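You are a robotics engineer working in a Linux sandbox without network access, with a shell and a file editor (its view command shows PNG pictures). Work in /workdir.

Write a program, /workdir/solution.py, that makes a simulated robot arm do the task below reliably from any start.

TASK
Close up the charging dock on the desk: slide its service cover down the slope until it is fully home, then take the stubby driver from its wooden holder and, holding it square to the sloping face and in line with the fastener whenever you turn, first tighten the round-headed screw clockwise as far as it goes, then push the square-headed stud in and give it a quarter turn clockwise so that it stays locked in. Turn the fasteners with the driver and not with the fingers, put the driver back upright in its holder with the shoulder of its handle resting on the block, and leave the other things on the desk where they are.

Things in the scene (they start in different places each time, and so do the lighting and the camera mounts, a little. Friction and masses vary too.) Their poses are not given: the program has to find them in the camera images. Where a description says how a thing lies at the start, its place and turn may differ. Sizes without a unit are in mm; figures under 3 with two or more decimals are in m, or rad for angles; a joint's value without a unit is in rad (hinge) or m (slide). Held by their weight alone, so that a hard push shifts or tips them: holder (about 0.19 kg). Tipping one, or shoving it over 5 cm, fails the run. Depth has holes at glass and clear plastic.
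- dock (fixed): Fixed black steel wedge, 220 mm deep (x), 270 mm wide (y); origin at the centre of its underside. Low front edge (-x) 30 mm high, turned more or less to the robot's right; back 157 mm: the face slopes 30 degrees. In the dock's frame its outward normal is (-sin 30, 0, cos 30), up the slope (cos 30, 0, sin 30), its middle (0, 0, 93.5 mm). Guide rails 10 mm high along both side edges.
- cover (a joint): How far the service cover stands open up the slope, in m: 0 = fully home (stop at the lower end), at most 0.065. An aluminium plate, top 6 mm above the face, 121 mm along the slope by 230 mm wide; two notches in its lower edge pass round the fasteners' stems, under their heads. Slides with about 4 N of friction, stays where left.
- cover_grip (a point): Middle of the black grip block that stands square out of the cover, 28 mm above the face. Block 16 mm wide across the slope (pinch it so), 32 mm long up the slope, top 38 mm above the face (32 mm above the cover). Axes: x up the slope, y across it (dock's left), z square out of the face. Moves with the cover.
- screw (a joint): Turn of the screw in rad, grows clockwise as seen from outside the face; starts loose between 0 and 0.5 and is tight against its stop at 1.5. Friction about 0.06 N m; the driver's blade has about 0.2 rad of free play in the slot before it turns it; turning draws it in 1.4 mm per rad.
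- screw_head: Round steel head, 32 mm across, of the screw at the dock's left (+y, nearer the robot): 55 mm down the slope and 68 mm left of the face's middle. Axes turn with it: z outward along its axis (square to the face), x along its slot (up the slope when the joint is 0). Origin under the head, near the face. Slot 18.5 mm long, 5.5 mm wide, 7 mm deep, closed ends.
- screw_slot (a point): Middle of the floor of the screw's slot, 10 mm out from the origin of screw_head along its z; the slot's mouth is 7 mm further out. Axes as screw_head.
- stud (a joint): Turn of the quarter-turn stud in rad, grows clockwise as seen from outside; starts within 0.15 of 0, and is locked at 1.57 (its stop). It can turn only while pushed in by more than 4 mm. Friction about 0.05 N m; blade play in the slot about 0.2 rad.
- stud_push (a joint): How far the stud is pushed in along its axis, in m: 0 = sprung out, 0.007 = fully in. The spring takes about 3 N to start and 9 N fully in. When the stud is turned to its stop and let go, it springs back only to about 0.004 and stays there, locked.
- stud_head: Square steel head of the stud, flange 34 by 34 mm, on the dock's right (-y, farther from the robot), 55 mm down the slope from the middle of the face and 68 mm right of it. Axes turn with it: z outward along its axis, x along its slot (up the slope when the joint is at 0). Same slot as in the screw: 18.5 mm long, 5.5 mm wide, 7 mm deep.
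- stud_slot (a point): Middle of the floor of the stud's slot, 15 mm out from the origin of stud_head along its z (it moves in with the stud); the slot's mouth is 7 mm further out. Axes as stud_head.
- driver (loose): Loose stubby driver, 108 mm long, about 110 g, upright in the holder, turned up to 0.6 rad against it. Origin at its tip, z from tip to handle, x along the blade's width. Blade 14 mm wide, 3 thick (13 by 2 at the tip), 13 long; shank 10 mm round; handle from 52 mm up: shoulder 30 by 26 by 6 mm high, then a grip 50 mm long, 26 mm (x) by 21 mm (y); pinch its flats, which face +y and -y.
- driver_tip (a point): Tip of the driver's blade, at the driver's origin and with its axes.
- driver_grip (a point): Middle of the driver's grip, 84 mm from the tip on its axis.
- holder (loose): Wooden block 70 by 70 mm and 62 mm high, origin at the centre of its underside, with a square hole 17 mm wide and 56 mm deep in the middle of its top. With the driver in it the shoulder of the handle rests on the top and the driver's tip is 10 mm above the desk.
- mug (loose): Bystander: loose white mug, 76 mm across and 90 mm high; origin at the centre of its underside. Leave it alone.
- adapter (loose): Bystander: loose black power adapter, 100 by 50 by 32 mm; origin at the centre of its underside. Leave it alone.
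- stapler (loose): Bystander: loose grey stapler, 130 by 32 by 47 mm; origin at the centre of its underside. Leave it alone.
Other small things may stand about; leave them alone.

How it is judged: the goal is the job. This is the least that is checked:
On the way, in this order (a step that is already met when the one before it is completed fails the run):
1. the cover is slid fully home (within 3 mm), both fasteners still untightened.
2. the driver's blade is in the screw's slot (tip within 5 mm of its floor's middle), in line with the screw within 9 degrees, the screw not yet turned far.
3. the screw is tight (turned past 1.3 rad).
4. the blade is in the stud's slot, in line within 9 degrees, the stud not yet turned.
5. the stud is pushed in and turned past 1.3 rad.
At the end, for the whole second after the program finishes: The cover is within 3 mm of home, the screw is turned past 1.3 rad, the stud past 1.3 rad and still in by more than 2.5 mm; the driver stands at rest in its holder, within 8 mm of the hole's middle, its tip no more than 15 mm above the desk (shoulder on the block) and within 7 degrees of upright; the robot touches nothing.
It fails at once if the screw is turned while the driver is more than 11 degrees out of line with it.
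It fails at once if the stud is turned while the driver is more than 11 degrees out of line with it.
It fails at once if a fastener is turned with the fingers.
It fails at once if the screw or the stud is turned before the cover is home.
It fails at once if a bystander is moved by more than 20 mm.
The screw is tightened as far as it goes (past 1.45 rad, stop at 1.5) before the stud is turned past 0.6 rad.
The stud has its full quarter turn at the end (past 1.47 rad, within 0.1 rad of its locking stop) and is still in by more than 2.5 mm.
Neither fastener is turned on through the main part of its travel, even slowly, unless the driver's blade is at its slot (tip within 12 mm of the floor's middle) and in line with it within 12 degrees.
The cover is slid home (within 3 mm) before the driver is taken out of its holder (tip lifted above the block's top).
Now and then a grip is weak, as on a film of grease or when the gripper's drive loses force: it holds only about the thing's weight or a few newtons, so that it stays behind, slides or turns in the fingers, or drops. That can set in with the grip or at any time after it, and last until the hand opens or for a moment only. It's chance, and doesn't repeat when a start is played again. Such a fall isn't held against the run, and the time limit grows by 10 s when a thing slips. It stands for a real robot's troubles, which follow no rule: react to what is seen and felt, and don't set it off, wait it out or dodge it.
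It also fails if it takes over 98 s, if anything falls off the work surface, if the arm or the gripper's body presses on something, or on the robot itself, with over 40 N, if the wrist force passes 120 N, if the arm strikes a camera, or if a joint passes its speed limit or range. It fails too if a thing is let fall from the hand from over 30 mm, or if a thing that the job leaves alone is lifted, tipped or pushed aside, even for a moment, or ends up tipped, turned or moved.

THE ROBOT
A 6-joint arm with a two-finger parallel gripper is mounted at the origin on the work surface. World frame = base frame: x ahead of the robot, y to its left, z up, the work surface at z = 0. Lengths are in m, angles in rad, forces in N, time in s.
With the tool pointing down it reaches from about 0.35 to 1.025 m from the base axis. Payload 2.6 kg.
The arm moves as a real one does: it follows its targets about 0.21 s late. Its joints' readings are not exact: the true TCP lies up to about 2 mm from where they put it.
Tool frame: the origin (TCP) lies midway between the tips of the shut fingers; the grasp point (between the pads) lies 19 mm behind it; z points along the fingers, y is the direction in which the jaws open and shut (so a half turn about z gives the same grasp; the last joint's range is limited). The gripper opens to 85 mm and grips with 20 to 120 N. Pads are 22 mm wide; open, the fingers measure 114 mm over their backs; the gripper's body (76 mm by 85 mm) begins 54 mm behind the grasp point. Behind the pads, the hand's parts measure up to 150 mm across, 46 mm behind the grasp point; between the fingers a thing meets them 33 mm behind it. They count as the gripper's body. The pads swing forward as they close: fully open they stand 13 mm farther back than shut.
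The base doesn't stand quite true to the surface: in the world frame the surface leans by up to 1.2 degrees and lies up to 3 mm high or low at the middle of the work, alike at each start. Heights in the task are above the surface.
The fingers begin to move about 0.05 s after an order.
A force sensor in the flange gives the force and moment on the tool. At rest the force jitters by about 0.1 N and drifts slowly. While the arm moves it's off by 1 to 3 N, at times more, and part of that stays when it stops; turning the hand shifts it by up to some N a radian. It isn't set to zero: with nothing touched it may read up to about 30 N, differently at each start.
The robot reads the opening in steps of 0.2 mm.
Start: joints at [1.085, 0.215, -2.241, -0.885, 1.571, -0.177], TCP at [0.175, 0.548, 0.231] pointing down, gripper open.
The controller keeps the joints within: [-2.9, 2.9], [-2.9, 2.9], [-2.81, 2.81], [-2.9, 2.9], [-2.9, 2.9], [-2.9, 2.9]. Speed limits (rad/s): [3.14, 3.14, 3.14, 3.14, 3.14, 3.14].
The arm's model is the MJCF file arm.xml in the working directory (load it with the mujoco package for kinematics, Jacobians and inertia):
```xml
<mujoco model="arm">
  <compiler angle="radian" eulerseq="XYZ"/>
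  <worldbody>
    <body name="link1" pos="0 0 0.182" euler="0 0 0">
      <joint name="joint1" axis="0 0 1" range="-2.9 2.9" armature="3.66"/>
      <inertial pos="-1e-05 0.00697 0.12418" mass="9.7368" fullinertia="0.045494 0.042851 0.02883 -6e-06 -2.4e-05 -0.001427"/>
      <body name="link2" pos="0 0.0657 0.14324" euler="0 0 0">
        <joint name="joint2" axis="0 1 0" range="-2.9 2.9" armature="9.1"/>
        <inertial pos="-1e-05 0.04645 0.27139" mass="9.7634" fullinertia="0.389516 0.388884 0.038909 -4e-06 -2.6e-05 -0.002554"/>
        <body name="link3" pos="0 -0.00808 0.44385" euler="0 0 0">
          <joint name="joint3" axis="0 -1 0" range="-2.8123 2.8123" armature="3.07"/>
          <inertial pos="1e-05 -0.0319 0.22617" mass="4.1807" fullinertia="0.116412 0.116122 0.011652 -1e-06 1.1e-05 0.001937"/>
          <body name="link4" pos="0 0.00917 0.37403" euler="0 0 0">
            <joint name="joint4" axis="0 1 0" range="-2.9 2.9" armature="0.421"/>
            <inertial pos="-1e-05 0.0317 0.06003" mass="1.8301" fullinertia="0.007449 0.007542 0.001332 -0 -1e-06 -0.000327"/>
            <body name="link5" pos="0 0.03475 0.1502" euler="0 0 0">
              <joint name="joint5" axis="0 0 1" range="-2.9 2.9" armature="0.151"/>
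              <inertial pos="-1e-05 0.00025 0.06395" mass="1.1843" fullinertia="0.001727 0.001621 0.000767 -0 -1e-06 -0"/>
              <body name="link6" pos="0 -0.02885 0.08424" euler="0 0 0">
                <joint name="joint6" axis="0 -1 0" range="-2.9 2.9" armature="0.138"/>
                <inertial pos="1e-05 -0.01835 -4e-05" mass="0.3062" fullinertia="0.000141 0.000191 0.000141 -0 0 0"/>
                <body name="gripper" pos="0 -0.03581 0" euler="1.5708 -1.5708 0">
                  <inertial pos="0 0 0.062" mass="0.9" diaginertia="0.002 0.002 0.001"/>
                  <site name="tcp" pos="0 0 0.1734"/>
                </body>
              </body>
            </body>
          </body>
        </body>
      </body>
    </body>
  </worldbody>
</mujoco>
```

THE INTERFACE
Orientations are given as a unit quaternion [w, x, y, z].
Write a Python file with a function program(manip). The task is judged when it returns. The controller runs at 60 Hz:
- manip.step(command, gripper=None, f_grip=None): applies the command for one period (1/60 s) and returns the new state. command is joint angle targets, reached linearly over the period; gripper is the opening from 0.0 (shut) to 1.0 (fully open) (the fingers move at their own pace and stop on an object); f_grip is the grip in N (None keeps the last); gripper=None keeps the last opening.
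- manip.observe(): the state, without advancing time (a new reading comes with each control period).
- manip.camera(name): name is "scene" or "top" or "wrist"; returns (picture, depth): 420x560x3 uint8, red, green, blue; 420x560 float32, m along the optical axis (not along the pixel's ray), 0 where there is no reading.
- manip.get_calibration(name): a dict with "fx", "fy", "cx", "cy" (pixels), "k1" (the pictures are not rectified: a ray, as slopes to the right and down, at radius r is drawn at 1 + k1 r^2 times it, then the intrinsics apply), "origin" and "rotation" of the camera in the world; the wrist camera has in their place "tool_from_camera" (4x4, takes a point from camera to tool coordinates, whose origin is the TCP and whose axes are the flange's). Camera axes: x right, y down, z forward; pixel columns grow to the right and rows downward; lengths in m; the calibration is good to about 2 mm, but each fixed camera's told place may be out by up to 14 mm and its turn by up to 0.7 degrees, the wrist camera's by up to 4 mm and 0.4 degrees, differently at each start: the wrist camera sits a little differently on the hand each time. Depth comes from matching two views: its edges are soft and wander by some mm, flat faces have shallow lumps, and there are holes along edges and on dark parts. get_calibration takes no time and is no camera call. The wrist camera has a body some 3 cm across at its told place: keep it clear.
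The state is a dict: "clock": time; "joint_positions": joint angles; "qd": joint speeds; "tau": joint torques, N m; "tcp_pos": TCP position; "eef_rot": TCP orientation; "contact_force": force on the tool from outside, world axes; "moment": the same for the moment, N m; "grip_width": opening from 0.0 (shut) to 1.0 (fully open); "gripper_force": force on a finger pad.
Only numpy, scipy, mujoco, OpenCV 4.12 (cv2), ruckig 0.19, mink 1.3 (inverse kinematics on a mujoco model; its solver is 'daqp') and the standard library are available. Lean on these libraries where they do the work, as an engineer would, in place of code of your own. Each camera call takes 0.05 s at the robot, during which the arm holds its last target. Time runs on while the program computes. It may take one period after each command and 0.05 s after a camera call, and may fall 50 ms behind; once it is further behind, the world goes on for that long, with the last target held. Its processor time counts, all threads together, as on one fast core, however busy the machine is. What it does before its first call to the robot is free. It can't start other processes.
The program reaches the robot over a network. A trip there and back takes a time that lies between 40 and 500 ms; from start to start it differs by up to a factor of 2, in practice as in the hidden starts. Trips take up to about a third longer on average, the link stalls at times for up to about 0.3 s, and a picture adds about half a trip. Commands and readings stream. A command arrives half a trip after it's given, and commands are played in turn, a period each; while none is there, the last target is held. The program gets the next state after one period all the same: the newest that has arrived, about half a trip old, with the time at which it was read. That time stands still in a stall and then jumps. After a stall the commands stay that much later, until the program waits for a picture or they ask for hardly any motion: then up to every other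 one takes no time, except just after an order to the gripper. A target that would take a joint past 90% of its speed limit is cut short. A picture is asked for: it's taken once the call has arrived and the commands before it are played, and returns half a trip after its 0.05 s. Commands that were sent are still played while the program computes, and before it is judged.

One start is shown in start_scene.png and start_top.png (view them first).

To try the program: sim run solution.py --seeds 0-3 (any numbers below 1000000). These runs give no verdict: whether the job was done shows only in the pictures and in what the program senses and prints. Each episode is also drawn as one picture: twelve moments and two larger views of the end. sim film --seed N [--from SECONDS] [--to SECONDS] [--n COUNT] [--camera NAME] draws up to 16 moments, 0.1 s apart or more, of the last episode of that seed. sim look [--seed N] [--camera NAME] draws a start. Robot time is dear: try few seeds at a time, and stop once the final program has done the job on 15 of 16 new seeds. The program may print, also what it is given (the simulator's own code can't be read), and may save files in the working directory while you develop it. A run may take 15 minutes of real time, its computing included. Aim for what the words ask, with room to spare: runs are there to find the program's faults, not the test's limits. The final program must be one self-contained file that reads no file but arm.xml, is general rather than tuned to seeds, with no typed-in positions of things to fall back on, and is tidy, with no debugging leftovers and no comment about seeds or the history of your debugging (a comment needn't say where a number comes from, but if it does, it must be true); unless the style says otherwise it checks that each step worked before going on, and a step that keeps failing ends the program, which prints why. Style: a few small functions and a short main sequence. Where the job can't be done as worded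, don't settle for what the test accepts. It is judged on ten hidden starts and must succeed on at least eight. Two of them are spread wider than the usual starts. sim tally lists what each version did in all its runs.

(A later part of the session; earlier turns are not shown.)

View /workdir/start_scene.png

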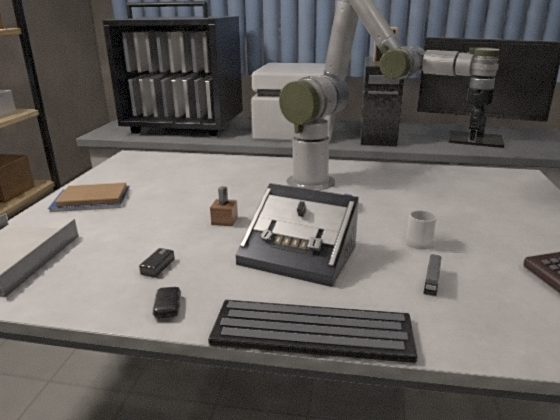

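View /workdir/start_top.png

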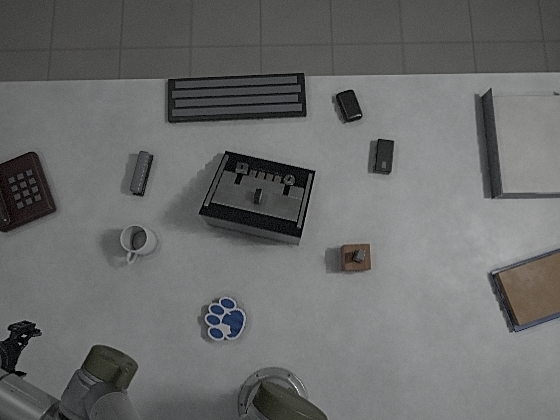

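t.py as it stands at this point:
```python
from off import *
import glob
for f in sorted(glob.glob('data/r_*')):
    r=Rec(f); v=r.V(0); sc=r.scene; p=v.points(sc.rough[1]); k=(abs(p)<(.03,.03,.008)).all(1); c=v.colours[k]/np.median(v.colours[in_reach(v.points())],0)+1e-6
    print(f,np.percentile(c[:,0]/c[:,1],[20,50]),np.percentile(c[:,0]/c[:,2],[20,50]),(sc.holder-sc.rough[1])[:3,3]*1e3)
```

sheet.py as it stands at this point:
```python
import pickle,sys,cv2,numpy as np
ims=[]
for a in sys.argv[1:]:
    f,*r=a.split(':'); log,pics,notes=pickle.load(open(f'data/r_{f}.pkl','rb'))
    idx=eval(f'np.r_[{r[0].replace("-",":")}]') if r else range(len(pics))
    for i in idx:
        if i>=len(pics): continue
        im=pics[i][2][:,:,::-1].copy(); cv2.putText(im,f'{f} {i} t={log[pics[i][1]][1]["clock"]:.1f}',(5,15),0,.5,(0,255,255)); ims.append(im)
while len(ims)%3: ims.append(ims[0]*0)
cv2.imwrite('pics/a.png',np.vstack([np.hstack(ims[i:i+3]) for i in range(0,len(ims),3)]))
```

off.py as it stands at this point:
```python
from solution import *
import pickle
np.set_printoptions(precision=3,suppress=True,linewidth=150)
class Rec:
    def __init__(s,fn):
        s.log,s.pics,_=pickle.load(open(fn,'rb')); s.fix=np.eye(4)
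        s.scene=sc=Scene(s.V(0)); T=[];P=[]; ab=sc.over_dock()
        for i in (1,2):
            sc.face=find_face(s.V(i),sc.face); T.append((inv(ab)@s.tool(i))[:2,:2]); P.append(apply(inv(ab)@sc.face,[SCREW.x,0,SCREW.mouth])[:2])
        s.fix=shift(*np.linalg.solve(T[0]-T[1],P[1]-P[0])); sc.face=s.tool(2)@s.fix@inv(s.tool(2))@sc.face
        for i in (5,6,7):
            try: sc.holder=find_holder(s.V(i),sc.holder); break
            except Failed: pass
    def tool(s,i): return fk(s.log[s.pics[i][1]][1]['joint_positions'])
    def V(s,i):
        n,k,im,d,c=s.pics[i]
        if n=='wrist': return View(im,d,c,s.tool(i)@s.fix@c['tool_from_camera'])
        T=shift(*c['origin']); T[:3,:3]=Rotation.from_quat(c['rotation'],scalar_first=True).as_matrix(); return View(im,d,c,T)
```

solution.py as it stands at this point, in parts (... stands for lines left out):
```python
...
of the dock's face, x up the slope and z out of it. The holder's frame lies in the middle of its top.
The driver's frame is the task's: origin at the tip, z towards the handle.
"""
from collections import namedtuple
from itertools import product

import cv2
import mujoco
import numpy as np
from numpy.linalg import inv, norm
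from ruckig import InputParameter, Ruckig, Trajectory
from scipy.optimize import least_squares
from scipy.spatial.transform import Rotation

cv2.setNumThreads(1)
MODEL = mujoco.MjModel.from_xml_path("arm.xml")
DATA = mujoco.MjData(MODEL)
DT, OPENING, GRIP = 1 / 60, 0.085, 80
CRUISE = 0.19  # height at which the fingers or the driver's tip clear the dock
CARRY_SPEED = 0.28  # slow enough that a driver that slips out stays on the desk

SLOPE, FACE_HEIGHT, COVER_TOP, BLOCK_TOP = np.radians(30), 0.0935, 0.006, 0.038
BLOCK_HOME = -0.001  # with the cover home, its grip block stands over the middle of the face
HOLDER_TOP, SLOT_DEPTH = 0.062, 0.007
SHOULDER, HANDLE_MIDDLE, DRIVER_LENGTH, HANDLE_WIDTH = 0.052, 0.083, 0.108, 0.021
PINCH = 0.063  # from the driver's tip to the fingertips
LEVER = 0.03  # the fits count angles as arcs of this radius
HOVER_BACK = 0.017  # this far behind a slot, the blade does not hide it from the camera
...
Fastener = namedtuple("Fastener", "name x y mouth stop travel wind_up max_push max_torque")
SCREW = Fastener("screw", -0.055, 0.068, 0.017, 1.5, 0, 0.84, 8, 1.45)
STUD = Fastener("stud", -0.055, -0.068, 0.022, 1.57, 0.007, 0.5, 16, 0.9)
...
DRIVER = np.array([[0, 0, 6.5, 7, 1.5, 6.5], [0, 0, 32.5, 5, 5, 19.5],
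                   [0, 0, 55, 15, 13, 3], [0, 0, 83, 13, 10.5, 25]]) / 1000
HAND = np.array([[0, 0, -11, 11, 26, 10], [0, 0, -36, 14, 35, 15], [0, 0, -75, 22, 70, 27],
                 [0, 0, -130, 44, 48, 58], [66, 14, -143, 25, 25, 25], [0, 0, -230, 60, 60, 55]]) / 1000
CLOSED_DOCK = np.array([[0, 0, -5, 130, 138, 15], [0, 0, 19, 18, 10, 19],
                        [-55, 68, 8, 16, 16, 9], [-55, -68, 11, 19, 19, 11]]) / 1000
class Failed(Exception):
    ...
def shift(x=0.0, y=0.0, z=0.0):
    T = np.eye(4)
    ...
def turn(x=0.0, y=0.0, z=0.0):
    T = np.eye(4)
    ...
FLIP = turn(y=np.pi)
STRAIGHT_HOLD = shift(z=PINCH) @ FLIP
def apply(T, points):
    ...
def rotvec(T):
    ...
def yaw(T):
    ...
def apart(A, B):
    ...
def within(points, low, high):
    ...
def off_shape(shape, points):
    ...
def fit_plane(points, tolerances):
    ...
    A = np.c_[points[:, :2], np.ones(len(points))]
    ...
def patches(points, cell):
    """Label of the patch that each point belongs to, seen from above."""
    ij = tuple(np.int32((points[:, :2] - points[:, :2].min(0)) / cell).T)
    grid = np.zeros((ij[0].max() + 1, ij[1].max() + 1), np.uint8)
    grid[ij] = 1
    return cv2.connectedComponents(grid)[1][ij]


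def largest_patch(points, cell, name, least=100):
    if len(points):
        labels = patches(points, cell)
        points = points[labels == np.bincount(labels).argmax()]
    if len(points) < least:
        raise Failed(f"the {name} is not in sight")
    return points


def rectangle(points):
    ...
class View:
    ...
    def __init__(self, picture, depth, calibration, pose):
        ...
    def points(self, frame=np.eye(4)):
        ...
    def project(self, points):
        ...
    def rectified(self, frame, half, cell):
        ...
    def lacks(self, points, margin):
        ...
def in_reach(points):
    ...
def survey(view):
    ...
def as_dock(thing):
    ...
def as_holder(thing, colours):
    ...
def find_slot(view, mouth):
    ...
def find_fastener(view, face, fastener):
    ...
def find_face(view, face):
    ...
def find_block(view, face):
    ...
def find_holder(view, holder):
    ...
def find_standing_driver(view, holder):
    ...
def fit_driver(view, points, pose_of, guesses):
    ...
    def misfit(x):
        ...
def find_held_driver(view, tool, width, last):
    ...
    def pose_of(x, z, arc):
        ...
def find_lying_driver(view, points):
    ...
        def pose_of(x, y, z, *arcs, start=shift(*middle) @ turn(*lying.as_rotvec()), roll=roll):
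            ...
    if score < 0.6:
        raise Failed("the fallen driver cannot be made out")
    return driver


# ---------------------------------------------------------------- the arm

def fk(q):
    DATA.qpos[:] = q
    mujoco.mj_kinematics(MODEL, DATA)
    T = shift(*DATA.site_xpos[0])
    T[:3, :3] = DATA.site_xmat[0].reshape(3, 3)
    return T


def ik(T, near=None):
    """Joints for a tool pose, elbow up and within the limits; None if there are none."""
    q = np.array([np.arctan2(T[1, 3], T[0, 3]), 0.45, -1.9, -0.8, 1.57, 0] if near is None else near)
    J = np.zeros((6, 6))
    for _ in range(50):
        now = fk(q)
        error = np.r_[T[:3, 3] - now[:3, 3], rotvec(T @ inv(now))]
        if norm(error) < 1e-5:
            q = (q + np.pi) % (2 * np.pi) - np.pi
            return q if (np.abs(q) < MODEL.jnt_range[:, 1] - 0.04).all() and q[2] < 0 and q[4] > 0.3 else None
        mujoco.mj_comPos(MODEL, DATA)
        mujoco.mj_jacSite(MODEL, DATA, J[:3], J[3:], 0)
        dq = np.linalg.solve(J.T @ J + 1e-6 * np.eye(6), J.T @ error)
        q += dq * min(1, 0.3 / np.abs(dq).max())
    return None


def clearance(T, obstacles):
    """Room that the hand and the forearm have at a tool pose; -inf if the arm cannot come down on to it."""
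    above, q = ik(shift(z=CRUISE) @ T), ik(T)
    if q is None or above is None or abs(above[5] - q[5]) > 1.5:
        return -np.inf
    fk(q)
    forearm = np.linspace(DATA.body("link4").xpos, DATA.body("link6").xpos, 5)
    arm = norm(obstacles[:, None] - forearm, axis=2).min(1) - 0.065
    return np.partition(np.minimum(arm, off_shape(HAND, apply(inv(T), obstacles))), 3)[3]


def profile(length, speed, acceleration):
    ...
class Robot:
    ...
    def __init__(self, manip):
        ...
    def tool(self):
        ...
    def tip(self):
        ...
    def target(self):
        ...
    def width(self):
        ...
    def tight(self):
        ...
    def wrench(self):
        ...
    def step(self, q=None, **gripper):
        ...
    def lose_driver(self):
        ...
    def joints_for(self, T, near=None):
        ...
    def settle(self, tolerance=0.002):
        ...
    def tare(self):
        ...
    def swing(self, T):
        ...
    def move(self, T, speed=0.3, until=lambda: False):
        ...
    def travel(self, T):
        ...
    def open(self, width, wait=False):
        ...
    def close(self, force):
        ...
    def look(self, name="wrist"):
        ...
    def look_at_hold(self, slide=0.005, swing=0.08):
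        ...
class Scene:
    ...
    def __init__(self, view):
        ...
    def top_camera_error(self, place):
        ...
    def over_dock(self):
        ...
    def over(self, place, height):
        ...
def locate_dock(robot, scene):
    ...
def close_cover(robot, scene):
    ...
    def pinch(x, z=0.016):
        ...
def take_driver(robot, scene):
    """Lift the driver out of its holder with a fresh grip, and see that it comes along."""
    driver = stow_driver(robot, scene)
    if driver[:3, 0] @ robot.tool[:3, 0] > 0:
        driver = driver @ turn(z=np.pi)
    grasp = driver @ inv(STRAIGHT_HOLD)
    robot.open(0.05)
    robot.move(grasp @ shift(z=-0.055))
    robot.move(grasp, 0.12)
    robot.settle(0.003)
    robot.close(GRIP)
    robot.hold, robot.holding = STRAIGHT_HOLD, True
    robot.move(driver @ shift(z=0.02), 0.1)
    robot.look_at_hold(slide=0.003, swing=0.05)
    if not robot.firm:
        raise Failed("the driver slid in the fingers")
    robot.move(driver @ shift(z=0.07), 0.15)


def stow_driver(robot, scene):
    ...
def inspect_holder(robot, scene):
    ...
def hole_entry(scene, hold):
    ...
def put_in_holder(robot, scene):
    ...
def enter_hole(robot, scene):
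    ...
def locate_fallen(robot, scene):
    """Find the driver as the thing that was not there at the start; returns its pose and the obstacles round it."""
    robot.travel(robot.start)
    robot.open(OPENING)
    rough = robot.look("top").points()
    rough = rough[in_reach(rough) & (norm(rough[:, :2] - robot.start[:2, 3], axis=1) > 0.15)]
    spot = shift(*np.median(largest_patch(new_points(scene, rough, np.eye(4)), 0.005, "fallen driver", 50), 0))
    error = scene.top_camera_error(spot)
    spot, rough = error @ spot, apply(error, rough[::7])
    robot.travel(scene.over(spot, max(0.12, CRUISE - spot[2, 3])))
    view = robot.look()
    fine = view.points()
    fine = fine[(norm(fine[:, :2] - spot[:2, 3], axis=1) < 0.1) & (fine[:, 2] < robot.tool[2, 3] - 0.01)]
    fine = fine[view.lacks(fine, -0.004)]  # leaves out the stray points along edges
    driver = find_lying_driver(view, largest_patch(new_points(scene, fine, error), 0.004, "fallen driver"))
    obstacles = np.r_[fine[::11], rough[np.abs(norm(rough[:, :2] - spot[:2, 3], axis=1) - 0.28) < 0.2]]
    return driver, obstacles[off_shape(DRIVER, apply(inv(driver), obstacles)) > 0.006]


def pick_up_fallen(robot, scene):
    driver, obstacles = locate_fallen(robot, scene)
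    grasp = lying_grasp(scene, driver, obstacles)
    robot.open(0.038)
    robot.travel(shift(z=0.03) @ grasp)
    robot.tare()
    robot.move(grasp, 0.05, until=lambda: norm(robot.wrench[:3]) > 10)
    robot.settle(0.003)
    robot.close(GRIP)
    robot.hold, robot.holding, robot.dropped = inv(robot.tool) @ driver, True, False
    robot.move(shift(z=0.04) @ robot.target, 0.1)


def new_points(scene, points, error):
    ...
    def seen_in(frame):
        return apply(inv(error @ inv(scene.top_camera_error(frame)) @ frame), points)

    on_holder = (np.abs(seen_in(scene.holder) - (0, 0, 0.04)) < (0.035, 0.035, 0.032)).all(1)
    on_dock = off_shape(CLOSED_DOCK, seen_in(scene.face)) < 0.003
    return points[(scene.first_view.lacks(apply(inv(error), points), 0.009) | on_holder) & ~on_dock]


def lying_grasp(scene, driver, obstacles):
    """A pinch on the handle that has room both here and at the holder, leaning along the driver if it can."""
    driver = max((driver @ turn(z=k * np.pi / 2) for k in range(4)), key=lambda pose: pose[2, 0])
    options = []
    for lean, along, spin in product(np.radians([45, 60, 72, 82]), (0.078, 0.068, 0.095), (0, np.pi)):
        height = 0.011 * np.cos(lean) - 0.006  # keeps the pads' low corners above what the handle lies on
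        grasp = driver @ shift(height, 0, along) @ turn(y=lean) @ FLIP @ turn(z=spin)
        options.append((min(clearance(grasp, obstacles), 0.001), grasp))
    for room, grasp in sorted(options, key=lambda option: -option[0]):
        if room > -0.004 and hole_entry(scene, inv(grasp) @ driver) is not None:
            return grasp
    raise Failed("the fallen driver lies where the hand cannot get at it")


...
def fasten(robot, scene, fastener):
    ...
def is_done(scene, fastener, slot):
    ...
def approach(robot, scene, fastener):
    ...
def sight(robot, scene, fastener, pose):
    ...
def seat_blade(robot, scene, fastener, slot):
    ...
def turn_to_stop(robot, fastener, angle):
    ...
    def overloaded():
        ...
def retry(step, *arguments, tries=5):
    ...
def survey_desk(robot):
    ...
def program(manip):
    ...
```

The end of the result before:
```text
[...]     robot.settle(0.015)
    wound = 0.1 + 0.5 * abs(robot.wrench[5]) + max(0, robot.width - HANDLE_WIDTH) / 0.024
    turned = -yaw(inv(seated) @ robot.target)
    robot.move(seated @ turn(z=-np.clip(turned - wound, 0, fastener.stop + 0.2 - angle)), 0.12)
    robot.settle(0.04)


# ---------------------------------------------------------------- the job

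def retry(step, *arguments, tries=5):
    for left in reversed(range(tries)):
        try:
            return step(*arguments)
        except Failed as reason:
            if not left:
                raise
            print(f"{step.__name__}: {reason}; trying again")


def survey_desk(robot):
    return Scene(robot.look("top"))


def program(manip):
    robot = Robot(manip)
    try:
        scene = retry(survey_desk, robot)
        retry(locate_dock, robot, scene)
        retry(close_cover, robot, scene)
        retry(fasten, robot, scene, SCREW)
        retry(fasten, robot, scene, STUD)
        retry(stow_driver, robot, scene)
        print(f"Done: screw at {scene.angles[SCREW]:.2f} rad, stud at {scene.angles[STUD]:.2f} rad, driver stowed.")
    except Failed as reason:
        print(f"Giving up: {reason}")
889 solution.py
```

```bash
cd /workdir; cp solution.py old.py; python - <<'E'
s=open('solution.py').read()
def rep(a,b):
    global s
    assert s.count(a)==1,(a,s.count(a))
    s=s.replace(a,b)
def between(a,b,new):
    global s
    i=s.index(a);j=s.index(b,i); s=s[:i]+new+s[j:]
rep("import mujoco\n","import mink\nimport mujoco\n")
rep("DATA = mujoco.MjData(MODEL)\n","""ARM, TCP = mink.Configuration(MODEL), mink.FrameTask("tcp", "site", position_cost=1, orientation_cost=0.3)
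IK_LIMITS = [mink.ConfigurationLimit(MODEL, min_distance_from_limits=0.04),
             mink.VelocityLimit(MODEL, {MODEL.joint(i).name: 0.4 for i in range(6)})]
""")
between("def fk(q)","def clearance",'''def fk(q):
    ARM.update(q)
    T = shift(*ARM.data.site_xpos[0])
    T[:3, :3] = ARM.data.site_xmat[0].reshape(3, 3)
    return T


def ik(T, near=None):
    """Joints for a tool pose, elbow up and within the limits; None if there are none."""
    if near is None:
        near = np.array([np.arctan2(T[1, 3], T[0, 3]), 0.45, -1.9, -0.8, 1.57, 0])
        near[5] = np.clip(yaw(inv(fk(near)) @ T), -2.8, 2.8)
    ARM.update(near)
    TCP.set_target(mink.SE3.from_matrix(T))
    for _ in range(20):
        ARM.integrate_inplace(mink.solve_ik(ARM, [TCP], 1, "daqp", damping=1e-8, limits=IK_LIMITS), 1)
        if norm(TCP.compute_error(ARM)) < 1e-5:
            return ARM.q if ARM.q[2] < 0 and ARM.q[4] > 0.3 else None
    return None


''')
rep('np.linspace(DATA.body("link4").xpos, DATA.body("link6").xpos, 5)','np.linspace(ARM.data.body("link4").xpos, ARM.data.body("link6").xpos, 5)')
open('solution.py','w').write(s)
E
cat > t.py <<'E'
import solution as N, old as O, numpy as np, time
from solution import *
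rng=np.random.default_rng(0); c={}; tn=to=0
for k in range(1000):
    lean=rng.uniform(0,1.4) if k%2 else rng.uniform(0,.55); a=rng.uniform(0,6.28)
    T=shift(rng.uniform(.3,.8),rng.uniform(-.45,.3),rng.uniform(0,.3))@turn(lean*np.cos(a),lean*np.sin(a))@FLIP@turn(z=rng.uniform(-3.14,3.14))
    t=time.time(); qn=N.ik(T); tn+=time.time()-t; t=time.time(); qo=O.ik(T); to+=time.time()-t
    key=(k%2,qn is not None,qo is not None, qn is not None and qo is not None and bool(abs(qn-qo).max()<1e-3)); c[key]=c.get(key,0)+1
print(sorted(c.items()),tn,to)
q=N.ik(shift(.5,0,.2)@FLIP); t=time.time()
for i in range(100): q=N.ik(shift(.5+i*.003,0,.2)@FLIP,q)
print((time.time()-t)*10,'ms/step')
E
python t.py
cat > weak.py <<'E'

_t0=turn_to_stop
def turn_to_stop(robot,f,a):
    _t0(robot,f,a)
    k=int(_R.pics[0][4]['origin'][0]*1e5)%10000
    if not _W and (f is SCREW)==(k==6650):
        _W.append(1); print('WEAK'); robot.step(gripper=.0215/.085,f_grip=20)
_W=[]
E
cat solution.py trace.py weak.py harness.py > dev.py; sim run dev.py --seeds 4,5 | cut -c1-170
```

```text
[((0, False, False, False), 84), ((0, False, True, False), 2), ((0, True, True, True), 414), ((1, False, False, False), 108), ((1, False, True, False), 10), ((1, True, True, True), 382)] 1.9879069328308105 2.3148086071014404
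4.748597145080566 ms/step
seed 4: ran (72.88 s, 2.78 s of it while the program computed)
  peaks (forces smoothed over 0.04 s; joint_speed as a share of its limit): {'wrist_N': 55.95, 'joint_speed': 0.67}
  printed:
    [5.7] fix [-0.7196  0.3292  0.    ] yaw 156.6518 rough err [11.1791  2.287   6.5821]
    [6.1] block 0.0464
    [12.5] block -0.0013
    [15.2] stowed [ -0.7067   1.1526 -52.2292] holder [ 0.5874 -0.3544  0.0616]
    [23.8] screw [-54.6165  68.2694  16.7797] 0.2504
    [26.4]  seated [-2.0085  0.1857 -6.1574] [-1.3133 -0.1137 -8.7851] tilt 0.2668
    [30.8]  unwound [  5.3153   8.4079 -15.7113  -1.6811   0.0167  -0.0643] peakMz 1.4167
    [30.8] WEAK
    [32.7] held [17.1011  0.     81.4086] 11.1658 21.5705
    [32.7] fasten: a slot cannot be made out; trying again
    [33.0] held [17.2627  0.     81.0532] 11.3810 21.5705
    [37.3] fasten: the driver has slipped out of the hand; trying again
    [44.9] lying 3951 [ 0.7324 -0.2583  0.0335] [-0.6786 -0.7344  0.0115] [ 0.7344 -0.6787 -0.0039]
    [44.9] grasp [ 0.6795 -0.3156  0.0339] [ 0.3301  0.3622 -0.8717] [-0.593  -0.6389 -0.49  ]
    [50.6] held [-65.6224   0.      30.0023] -63.7824 28.7607
    [55.3] held [-66.9779   0.      27.8164] -65.5852 28.7607
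    [57.5] held [-65.2276   0.      28.7183] -64.5670 28.2590
    [58.2] fasten: the blade missed the hole; trying again
    [59.0] held [-65.3459   0.      29.2024] -64.1919 28.2590
    [61.9] held [-65.2614   0.      29.0032] -64.5186 28.2590
    [64.0] held [-64.6963   0.      28.5707] -64.4509 28.0918
    [64.7] fasten: the blade missed the hole; trying again
    [65.5] held [-63.9007   0.      30.1481] -63.3547 27.9246
    [68.4] held [-63.9416  -0.      29.8716] -63.5887 27.9246
    [70.6] held [-64.5542   0.      28.6055] -64.5942 27.9246
    [71.4] Giving up: the blade missed the hole
    data/r_6650.pkl
    weak [(31.0, 31.4, 3.0), (33.7, 35.2, 0.7)]
seed 5: ran (59.97 s, 1.16 s of it while the program computed)
  peaks (forces smoothed over 0.04 s; joint_speed as a share of its limit): {'wrist_N': 31.54, 'joint_speed': 0.67}
  printed:
    [5.3] fix [-3.7113 -0.9701  0.    ] yaw 162.8633 rough err [5.1111 1.9946 3.926 ]
    [5.6] block 0.0544
    [11.9] block -0.0015
    [14.7] stowed [ -0.6242   0.7747 -52.6254] holder [ 0.306  -0.3728  0.0688]
    [17.9] held [ 0.4499  0.     68.6814] 1.1409 20.0656
    [17.9] fasten: the driver slid in the fingers; trying again
    [18.1] held [ 0.1171  0.     68.5766] 0.9079 20.0656
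    [21.3] stowed [ -0.7342   1.1064 -52.6676] holder [ 0.3068 -0.3734  0.0694]
    [30.2] held [-2.1439 -0.     64.2241] 0.0692 20.0656
    [30.2] screw [-55.3941  67.9651  16.6676] 0.1120
    [32.6]  seated [-1.0965  0.4033 -7.2347] [-0.7529  0.3516 -3.5769] tilt 0.1110
    [37.1]  unwound [  1.0441  -5.6976 -21.5941  -1.5297   0.0215   0.2742] peakMz 1.2013
    [39.0] screw [-55.4514  67.0974  14.8604] 1.4954
    [41.6] stud [-55.0015 -68.2286  22.407 ] 0.1104
    [44.5]  seated [ -0.5607   0.5752 -14.4611] [ 1.2031  1.0121 -8.2271] tilt 0.1374
    [48.1]  unwound [ -1.7647  -9.7995 -20.2071  -0.4228  -0.7329   0.3352] peakMz 0.2746
    [48.1] WEAK
    [50.1] held [18.2639  0.     85.9608] 27.5219 21.5705
    [50.1] fasten: a slot cannot be made out; trying again
    [50.4] fasten: the driver has slipped out of the hand; trying again
    [55.8] fasten: the fallen driver is not in sight; trying again
    [57.9] fasten: the fallen driver is not in sight; trying again
    [58.3] Giving up: the fallen driver is not in sight
    data/r_7779.pkl
    weak [(48.3, 48.6, 3.2), (48.7, 49.2, 0.7)]
seed 4 drawn, picture: /workdir/pics/film_37_4.png
seed 5 drawn, picture: /workdir/pics/film_37_5.png
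2 run
```

```bash
cd /workdir; cp data/r_6650.pkl keep/c_6650.pkl; cp data/r_7779.pkl keep/c_7779.pkl; python - <<'E'
import pickle
for f in ('6650','7779'):
    log,pics,n=pickle.load(open(f'data/r_{f}.pkl','rb')); print(f,[(i,p[0][0],round(log[p[1]][1]['clock'])) for i,p in enumerate(pics)][6:26])
E
python sheet.py 6650:9,11-16 7779:15-19
```

View /workdir/pics/a.png

```text
6650 [(6, 'w', 19), (7, 'w', 24), (8, 'w', 26), (9, 'w', 33), (10, 'w', 33), (11, 'w', 37), (12, 'w', 40), (13, 't', 42), (14, 'w', 45), (15, 'w', 51), (16, 'w', 55), (17, 'w', 57), (18, 'w', 59), (19, 'w', 62), (20, 'w', 64), (21, 'w', 66), (22, 'w', 68), (23, 'w', 71)]
7779 [(6, 'w', 18), (7, 'w', 18), (8, 'w', 21), (9, 'w', 24), (10, 'w', 30), (11, 'w', 33), (12, 'w', 39), (13, 'w', 42), (14, 'w', 44), (15, 'w', 50), (16, 'w', 50), (17, 't', 54), (18, 'w', 56), (19, 't', 58), (20, 't', 58)]
```

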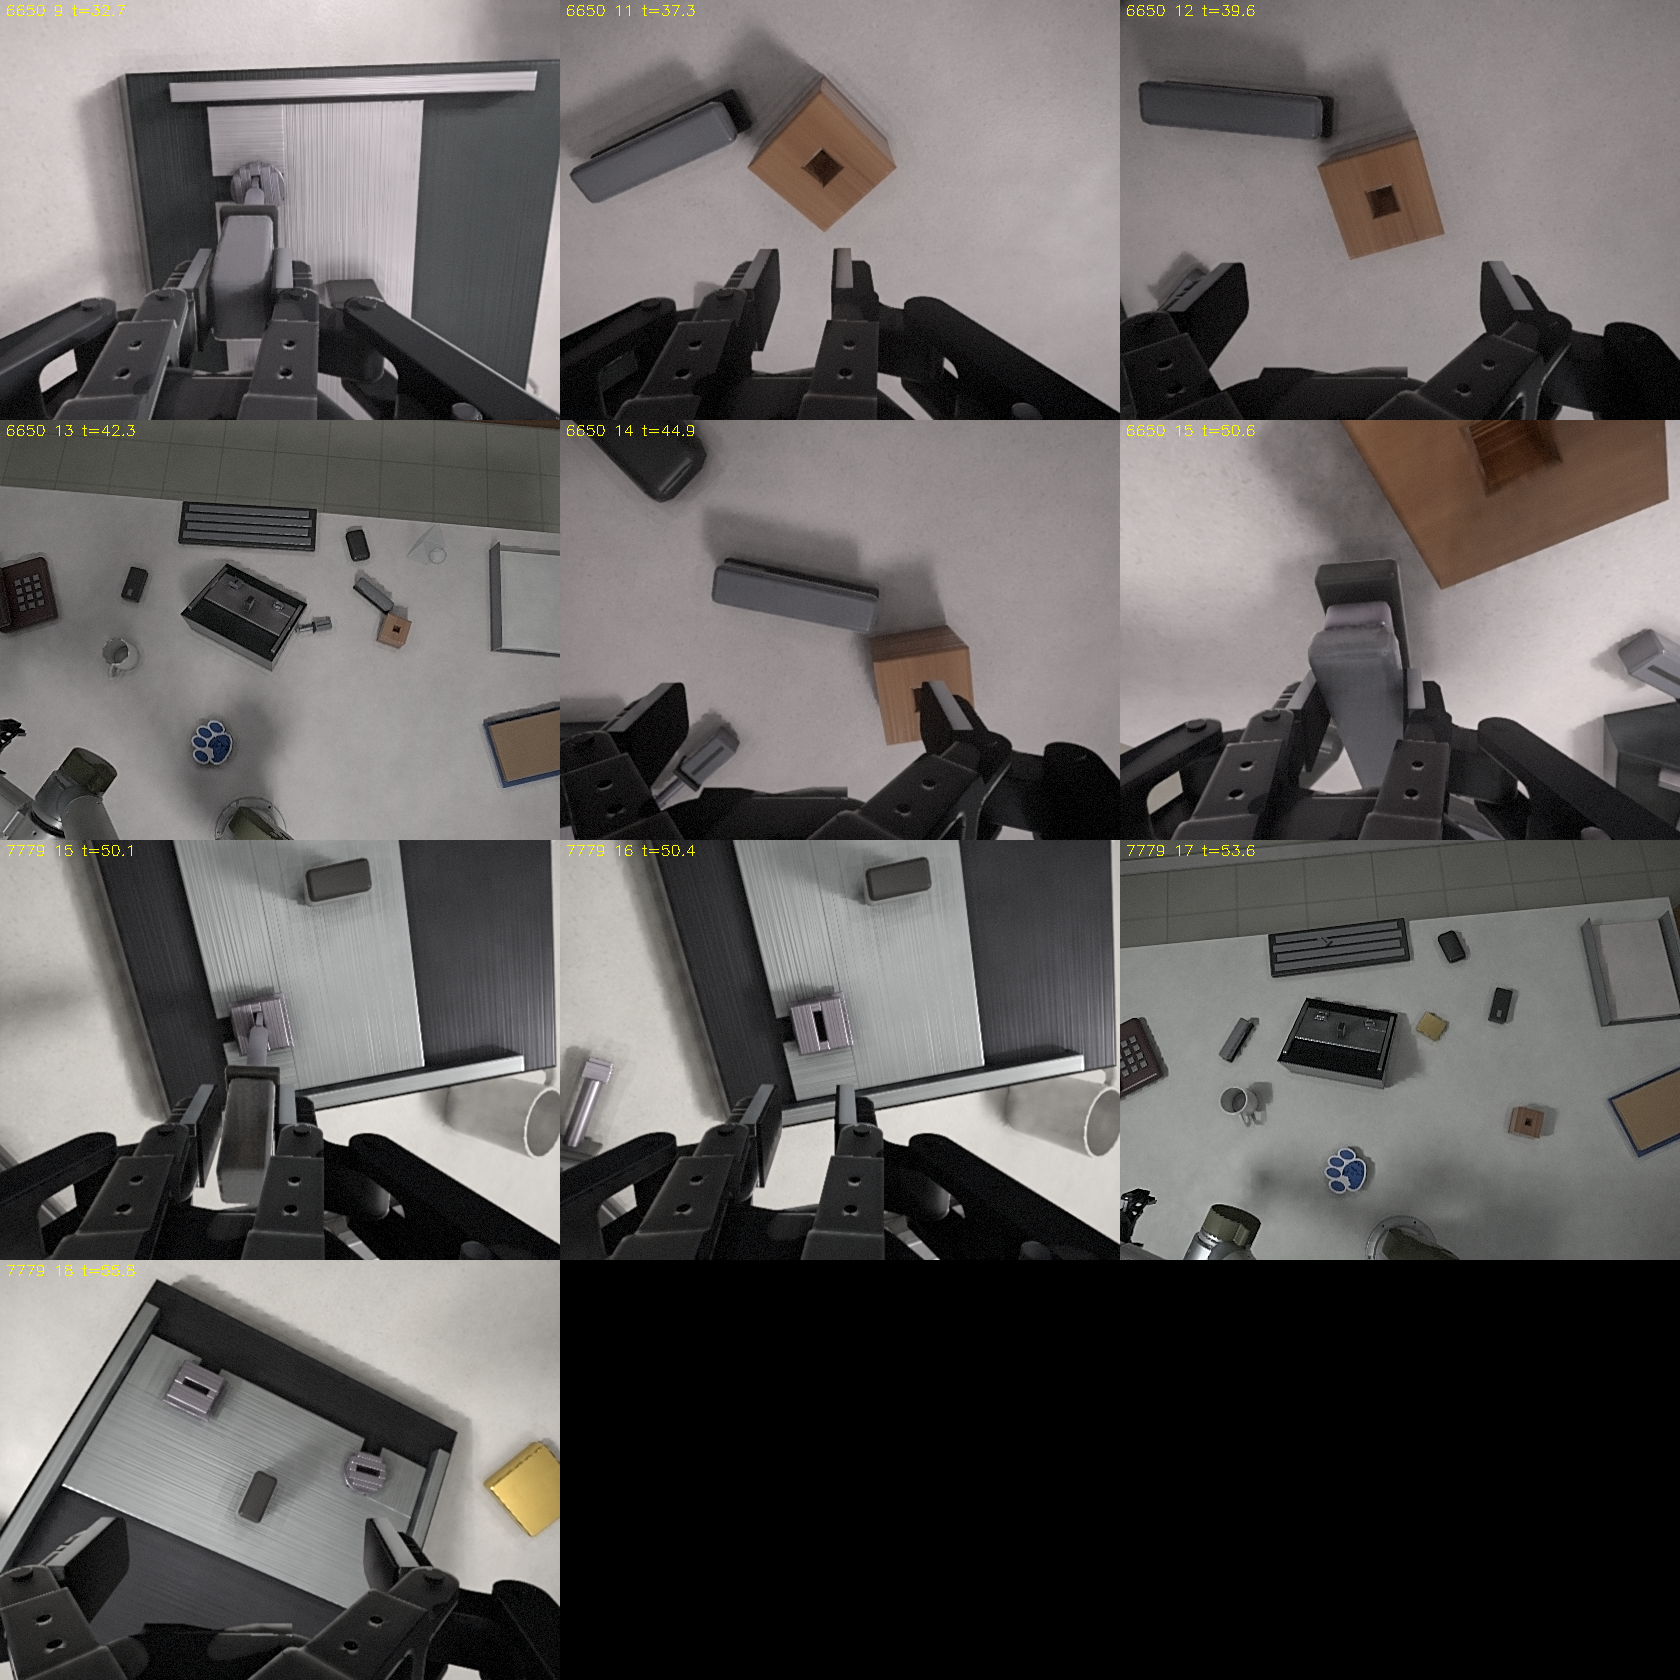

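```bash
cd /workdir; python - <<'E'
s=open('solution.py').read()
def rep(a,b):
    global s
    assert s.count(a)==1,(a,s.count(a))
    s=s.replace(a,b)
rep("""    spot = shift(*np.median(largest_patch(new_points(scene, rough, np.eye(4)), 0.005, "fallen driver", 50), 0))
""","""    spot = driver_sized(scene, new_points(scene, rough, np.eye(4)))
""")
rep("""def lying_grasp(""",'''def driver_sized(scene, points):
    """Place of the largest new patch that is no thicker or wider than the driver; a knocked bystander is new too."""
    labels = patches(points, 0.005) if len(points) else np.zeros(0, int)
    for label in np.argsort(-np.bincount(labels)):
        patch = points[labels == label]
        if len(patch) > 50 and rectangle(patch)[2] < 0.042 and scene.first_view.lacks(patch, 0.034).mean() < 0.2:
            return shift(*np.median(patch, 0))
    raise Failed("the fallen driver is not in sight")


def lying_grasp(''')
rep("""    robot.close(GRIP)
    robot.hold, robot.holding, robot.dropped""","""    robot.close(GRIP)
    if not 0.017 < robot.width < 0.027:
        robot.open(0.038, wait=True)
        raise Failed("the fingers did not close on the driver's handle")
    robot.hold, robot.holding, robot.dropped""")
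rep("def largest_patch(points, cell, name, least=100):","def largest_patch(points, cell, name, least=100):")
open('solution.py','w').write(s)
E
cat > t.py <<'E'
from off import *
import time,solution
for f,i in (('b_8241',11),('b_6650',8),('b_6650',14),('b_7779',8),('b_9976',8),('b_9976',12),('r_5842',9),('r_8241',11),('c_6650',13),('c_7779',17)):
    r=Rec(f'keep/{f}.pkl'); p=r.V(i).points(); p=p[in_reach(p)]
    try: print(f,driver_sized(r.scene,new_points(r.scene,p,np.eye(4)))[:3,3])
    except Failed as e: print(f,e)
q=ik(shift(.5,0,.2)@FLIP)
for k in range(2):
  t=time.process_time()
  for i in range(100): q=ik(shift(.5+i*.002,0,.2)@FLIP,q)
  print((time.process_time()-t)*10,'ms/step')
E
python t.py; cat solution.py trace.py harness.py > dev.py; sim run dev.py --seeds 100-103 | cut -c1-170
```

```text
b_8241 [0.774 0.012 0.023]
b_6650 [ 0.786 -0.141  0.006]
b_6650 [ 0.555 -0.345  0.071]
b_7779 [ 0.678 -0.3    0.015]
b_9976 [ 0.8   -0.019  0.017]
b_9976 [ 0.802 -0.022  0.018]
r_5842 [ 0.722 -0.02   0.01 ]
r_8241 [0.805 0.074 0.019]
c_6650 [ 0.578 -0.142  0.007]
c_7779 [0.618 0.098 0.086]
6.865865959999979 ms/step
3.601624920000006 ms/step
seed 100: ran (56.29 s, 0.47 s of it while the program computed)
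  peaks (forces smoothed over 0.04 s; joint_speed as a share of its limit): {'wrist_N': 24.83, 'joint_speed': 0.66}
  printed:
    [5.4] fix [1.5683 0.1827 0.    ] yaw 154.9795 rough err [13.8232 21.519   0.3436]
    [5.7] block 0.0531
    [12.0] block -0.0018
    [14.6] stowed [  0.4353   0.567  -52.599 ] holder [ 0.4181 -0.4136  0.0698]
    [23.6] held [ 2.4236  0.     63.3344] 1.0607 20.0656
    [23.6] screw [-55.1664  67.737   16.3486] 0.3466
    [26.0]  seated [ 0.0559  0.3466 -7.016 ] [-0.6346  0.6773 -6.1224] tilt 0.1601
    [30.2]  unwound [ -9.6489  -9.1206 -14.3115   0.2239  -0.623    0.108 ] peakMz 1.2986
    [31.9] screw [-55.2855  67.4446  14.8269] 1.4971
    [34.7] held [ 2.0149  0.     63.358 ] 0.8022 20.0656
    [34.7] stud [-54.2832 -68.3802  22.2266] -0.0351
    [38.0]  seated [ -0.845    0.6598 -14.2392] [ 0.4027  1.725  -8.011 ] tilt 0.1923
    [42.1]  unwound [ -9.0092 -13.5929 -14.9168   0.3725  -0.6167   0.1259] peakMz 0.4488
    [44.1] stud [-54.2497 -69.1299  18.1291] 1.5801
    [44.3] held [ 2.135   0.     63.2419] 0.9679 20.0656
    [54.9] stowed [  0.3441   0.1658 -52.5532] holder [ 0.4188 -0.4136  0.0704]
    [54.9] Done: screw at 1.50 rad, stud at 1.58 rad, driver stowed.
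    data/r_9539.pkl
    weak []
seed 101: ran (79.97 s, 0.47 s of it while the program computed)
  peaks (forces smoothed over 0.04 s; joint_speed as a share of its limit): {'wrist_N': 34.08, 'joint_speed': 0.66}
  printed:
    [5.6] fix [ 1.2299 -0.182   0.    ] yaw 172.9429 rough err [5.7891 1.5954 1.9397]
    [6.0] block 0.0541
    [12.5] block -0.0011
    [15.2] stowed [ -0.5385   1.4438 -52.3314] holder [ 0.4672 -0.2257  0.0662]
    [23.6] screw [-54.6763  68.0791  16.3152] 0.3274
    [26.2]  seated [-0.3797 -0.0219 -6.4789] [-1.5382  0.8165 -7.9738] tilt 0.2212
    [30.0]  unwound [  2.8161  -6.5646 -12.1093  -0.0205  -0.2183  -0.1723] peakMz 1.7283
    [31.8] screw [-54.4829  67.7875  15.5254] 1.0502
    [31.8] fasten: the screw has only reached 1.05 rad; trying again
    [33.1] screw [-54.8603  67.7031  15.6312] 1.0401
    [36.0]  seated [-0.0313 -0.8704 -5.7765] [-1.3272  1.3068 -8.8886] tilt 0.3070
    [39.7]  unwound [ -1.7519  -2.0196 -15.5372  -1.1297  -0.226   -0.1709] peakMz 1.7206
    [41.4] screw [-54.8747  67.7128  15.2394] 1.4921
    [44.0] stud [-55.1401 -68.0957  22.0744] -0.0123
    [47.0]  seated [  0.1709   0.0982 -13.9153] [-1.4706 -0.9377 -9.1129] tilt 0.1892
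    [50.5]  unwound [  5.7063 -10.2758 -13.8411  -0.1865  -0.4338  -0.5564] peakMz 1.0423
    [52.5] stud [-54.8325 -68.9428  18.3326] 1.0764
    [52.5] fasten: the stud has only reached 1.08 rad; trying again
    [53.8] stud [-55.1118 -68.5505  17.8975] 1.0874
    [59.1] fasten: the blade did not seat in the stud; trying again
    [60.2] stud [-54.9657 -68.828   18.6343] 1.0829
    [65.5] fasten: the blade did not seat in the stud; trying again
    [66.8] stud [-54.9675 -68.8335  18.6585] 1.0855
    [72.1] fasten: the blade did not seat in the stud; trying again
    [73.2] stud [-54.8363 -68.8691  18.527 ] 1.0795
    [78.5] Giving up: the blade did not seat in the stud
    data/r_7835.pkl
    weak []
seed 102: ran (56.17 s, 0.73 s of it while the program computed)
  peaks (forces smoothed over 0.04 s; joint_speed as a share of its limit): {'wrist_N': 41.05, 'joint_speed': 0.66}
  printed:
    [5.6] fix [-1.9821  0.3337  0.    ] yaw 163.5637 rough err [-10.3298  -8.7927 -14.3654]
    [5.9] block 0.0487
    [12.5] block -0.0012
    [15.1] stowed [  0.9631   0.6784 -52.2115] holder [ 0.6049 -0.2538  0.06  ]
    [18.3] held [-2.1278 -0.     62.9616] -0.1936 20.0656
    [23.1] held [-2.1764 -0.     62.8632] -0.3228 20.0656
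    [23.1] screw [-54.676   68.0603  16.3927] 0.0689
    [25.6] held [-2.319   0.     62.9704] -0.3849 20.0656
    [25.6]  seated [-0.8772  0.0855 -6.6448] [-1.4871  0.052  -7.1848] tilt 0.2302
    [30.4]  unwound [ -4.0125  -6.4864 -17.4216  -0.758   -0.2372  -0.0806] peakMz 1.4438
    [32.4] held [-2.4721  0.     62.9026] -0.5088 20.0656
    [32.4] screw [-54.8166  68.065   14.5622] 1.4897
    [35.1] held [-2.3039 -0.     62.9982] -0.4326 20.0656
    [35.1] stud [-54.9718 -68.1444  22.3495] -0.1187
    [38.4] held [-2.1759 -0.     62.8712] -0.3130 20.0656
    [38.4]  seated [ -1.2307   0.8597 -13.573 ] [-1.1194 -1.3466 -8.5423] tilt 0.2147
    [42.7]  unwound [ -2.6928  -2.2791 -21.2522  -1.9801   0.0516  -0.1112] peakMz 0.6083
    [44.7] held [-2.3556  0.     62.953 ] -0.4451 20.0656
    [44.7] stud [-54.823  -68.5303  18.2653] 1.5621
    [51.0] held [-2.4576  0.     62.9951] -0.4682 20.0656
    [54.5] stowed [ -0.1452  -0.1459 -52.374 ] holder [ 0.6038 -0.2533  0.0605]
    [54.5] Done: screw at 1.49 rad, stud at 1.56 rad, driver stowed.
    data/r_8075.pkl
    weak []
seed 103: ran (58.75 s, 0.42 s of it while the program computed)
  peaks (forces smoothed over 0.04 s; joint_speed as a share of its limit): {'wrist_N': 33.47, 'joint_speed': 0.72}
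  printed:
    [5.4] fix [ 1.2301 -1.7372  0.    ] yaw -178.8601 rough err [  1.4436 -21.2241   4.8724]
    [5.9] block 0.0435
    [12.3] block -0.0014
    [15.1] stowed [ -1.1794   0.1316 -52.4442] holder [ 0.4651 -0.4518  0.0683]
    [24.4] screw [-55.0038  68.1553  16.4442] 0.0883
    [27.1]  seated [-1.4281  0.0454 -6.7179] [-1.0344 -0.3882 -6.5419] tilt 0.2140
    [31.8]  unwound [ 3.7758  3.8231 -9.923   0.2713 -0.3387 -0.044 ] peakMz 1.5608
    [33.5] screw [-54.8845  67.5309  14.9151] 1.4887
    [36.6] stud [-54.9057 -68.1761  22.2876] -0.1297
    [39.6]  seated [ -0.5143  -0.2639 -13.759 ] [-0.9068 -0.1278 -8.2979] tilt 0.1937
    [44.0]  unwound [  3.4443   4.8148 -11.2333   0.2287  -0.3643  -0.0695] peakMz 0.6621
    [46.2] stud [-54.6203 -68.9034  18.0816] 1.5867
    [57.3] stowed [  1.4172   1.3073 -52.4242] holder [ 0.4655 -0.4521  0.0688]
    [57.3] Done: screw at 1.49 rad, stud at 1.59 rad, driver stowed.
    data/r_8590.pkl
    weak []
seed 100 drawn, picture: /workdir/pics/film_41_100.png
seed 101 drawn, picture: /workdir/pics/film_41_101.png
seed 102 drawn, picture: /workdir/pics/film_41_102.png
seed 103 drawn, picture: /workdir/pics/film_41_103.png
4 run
```

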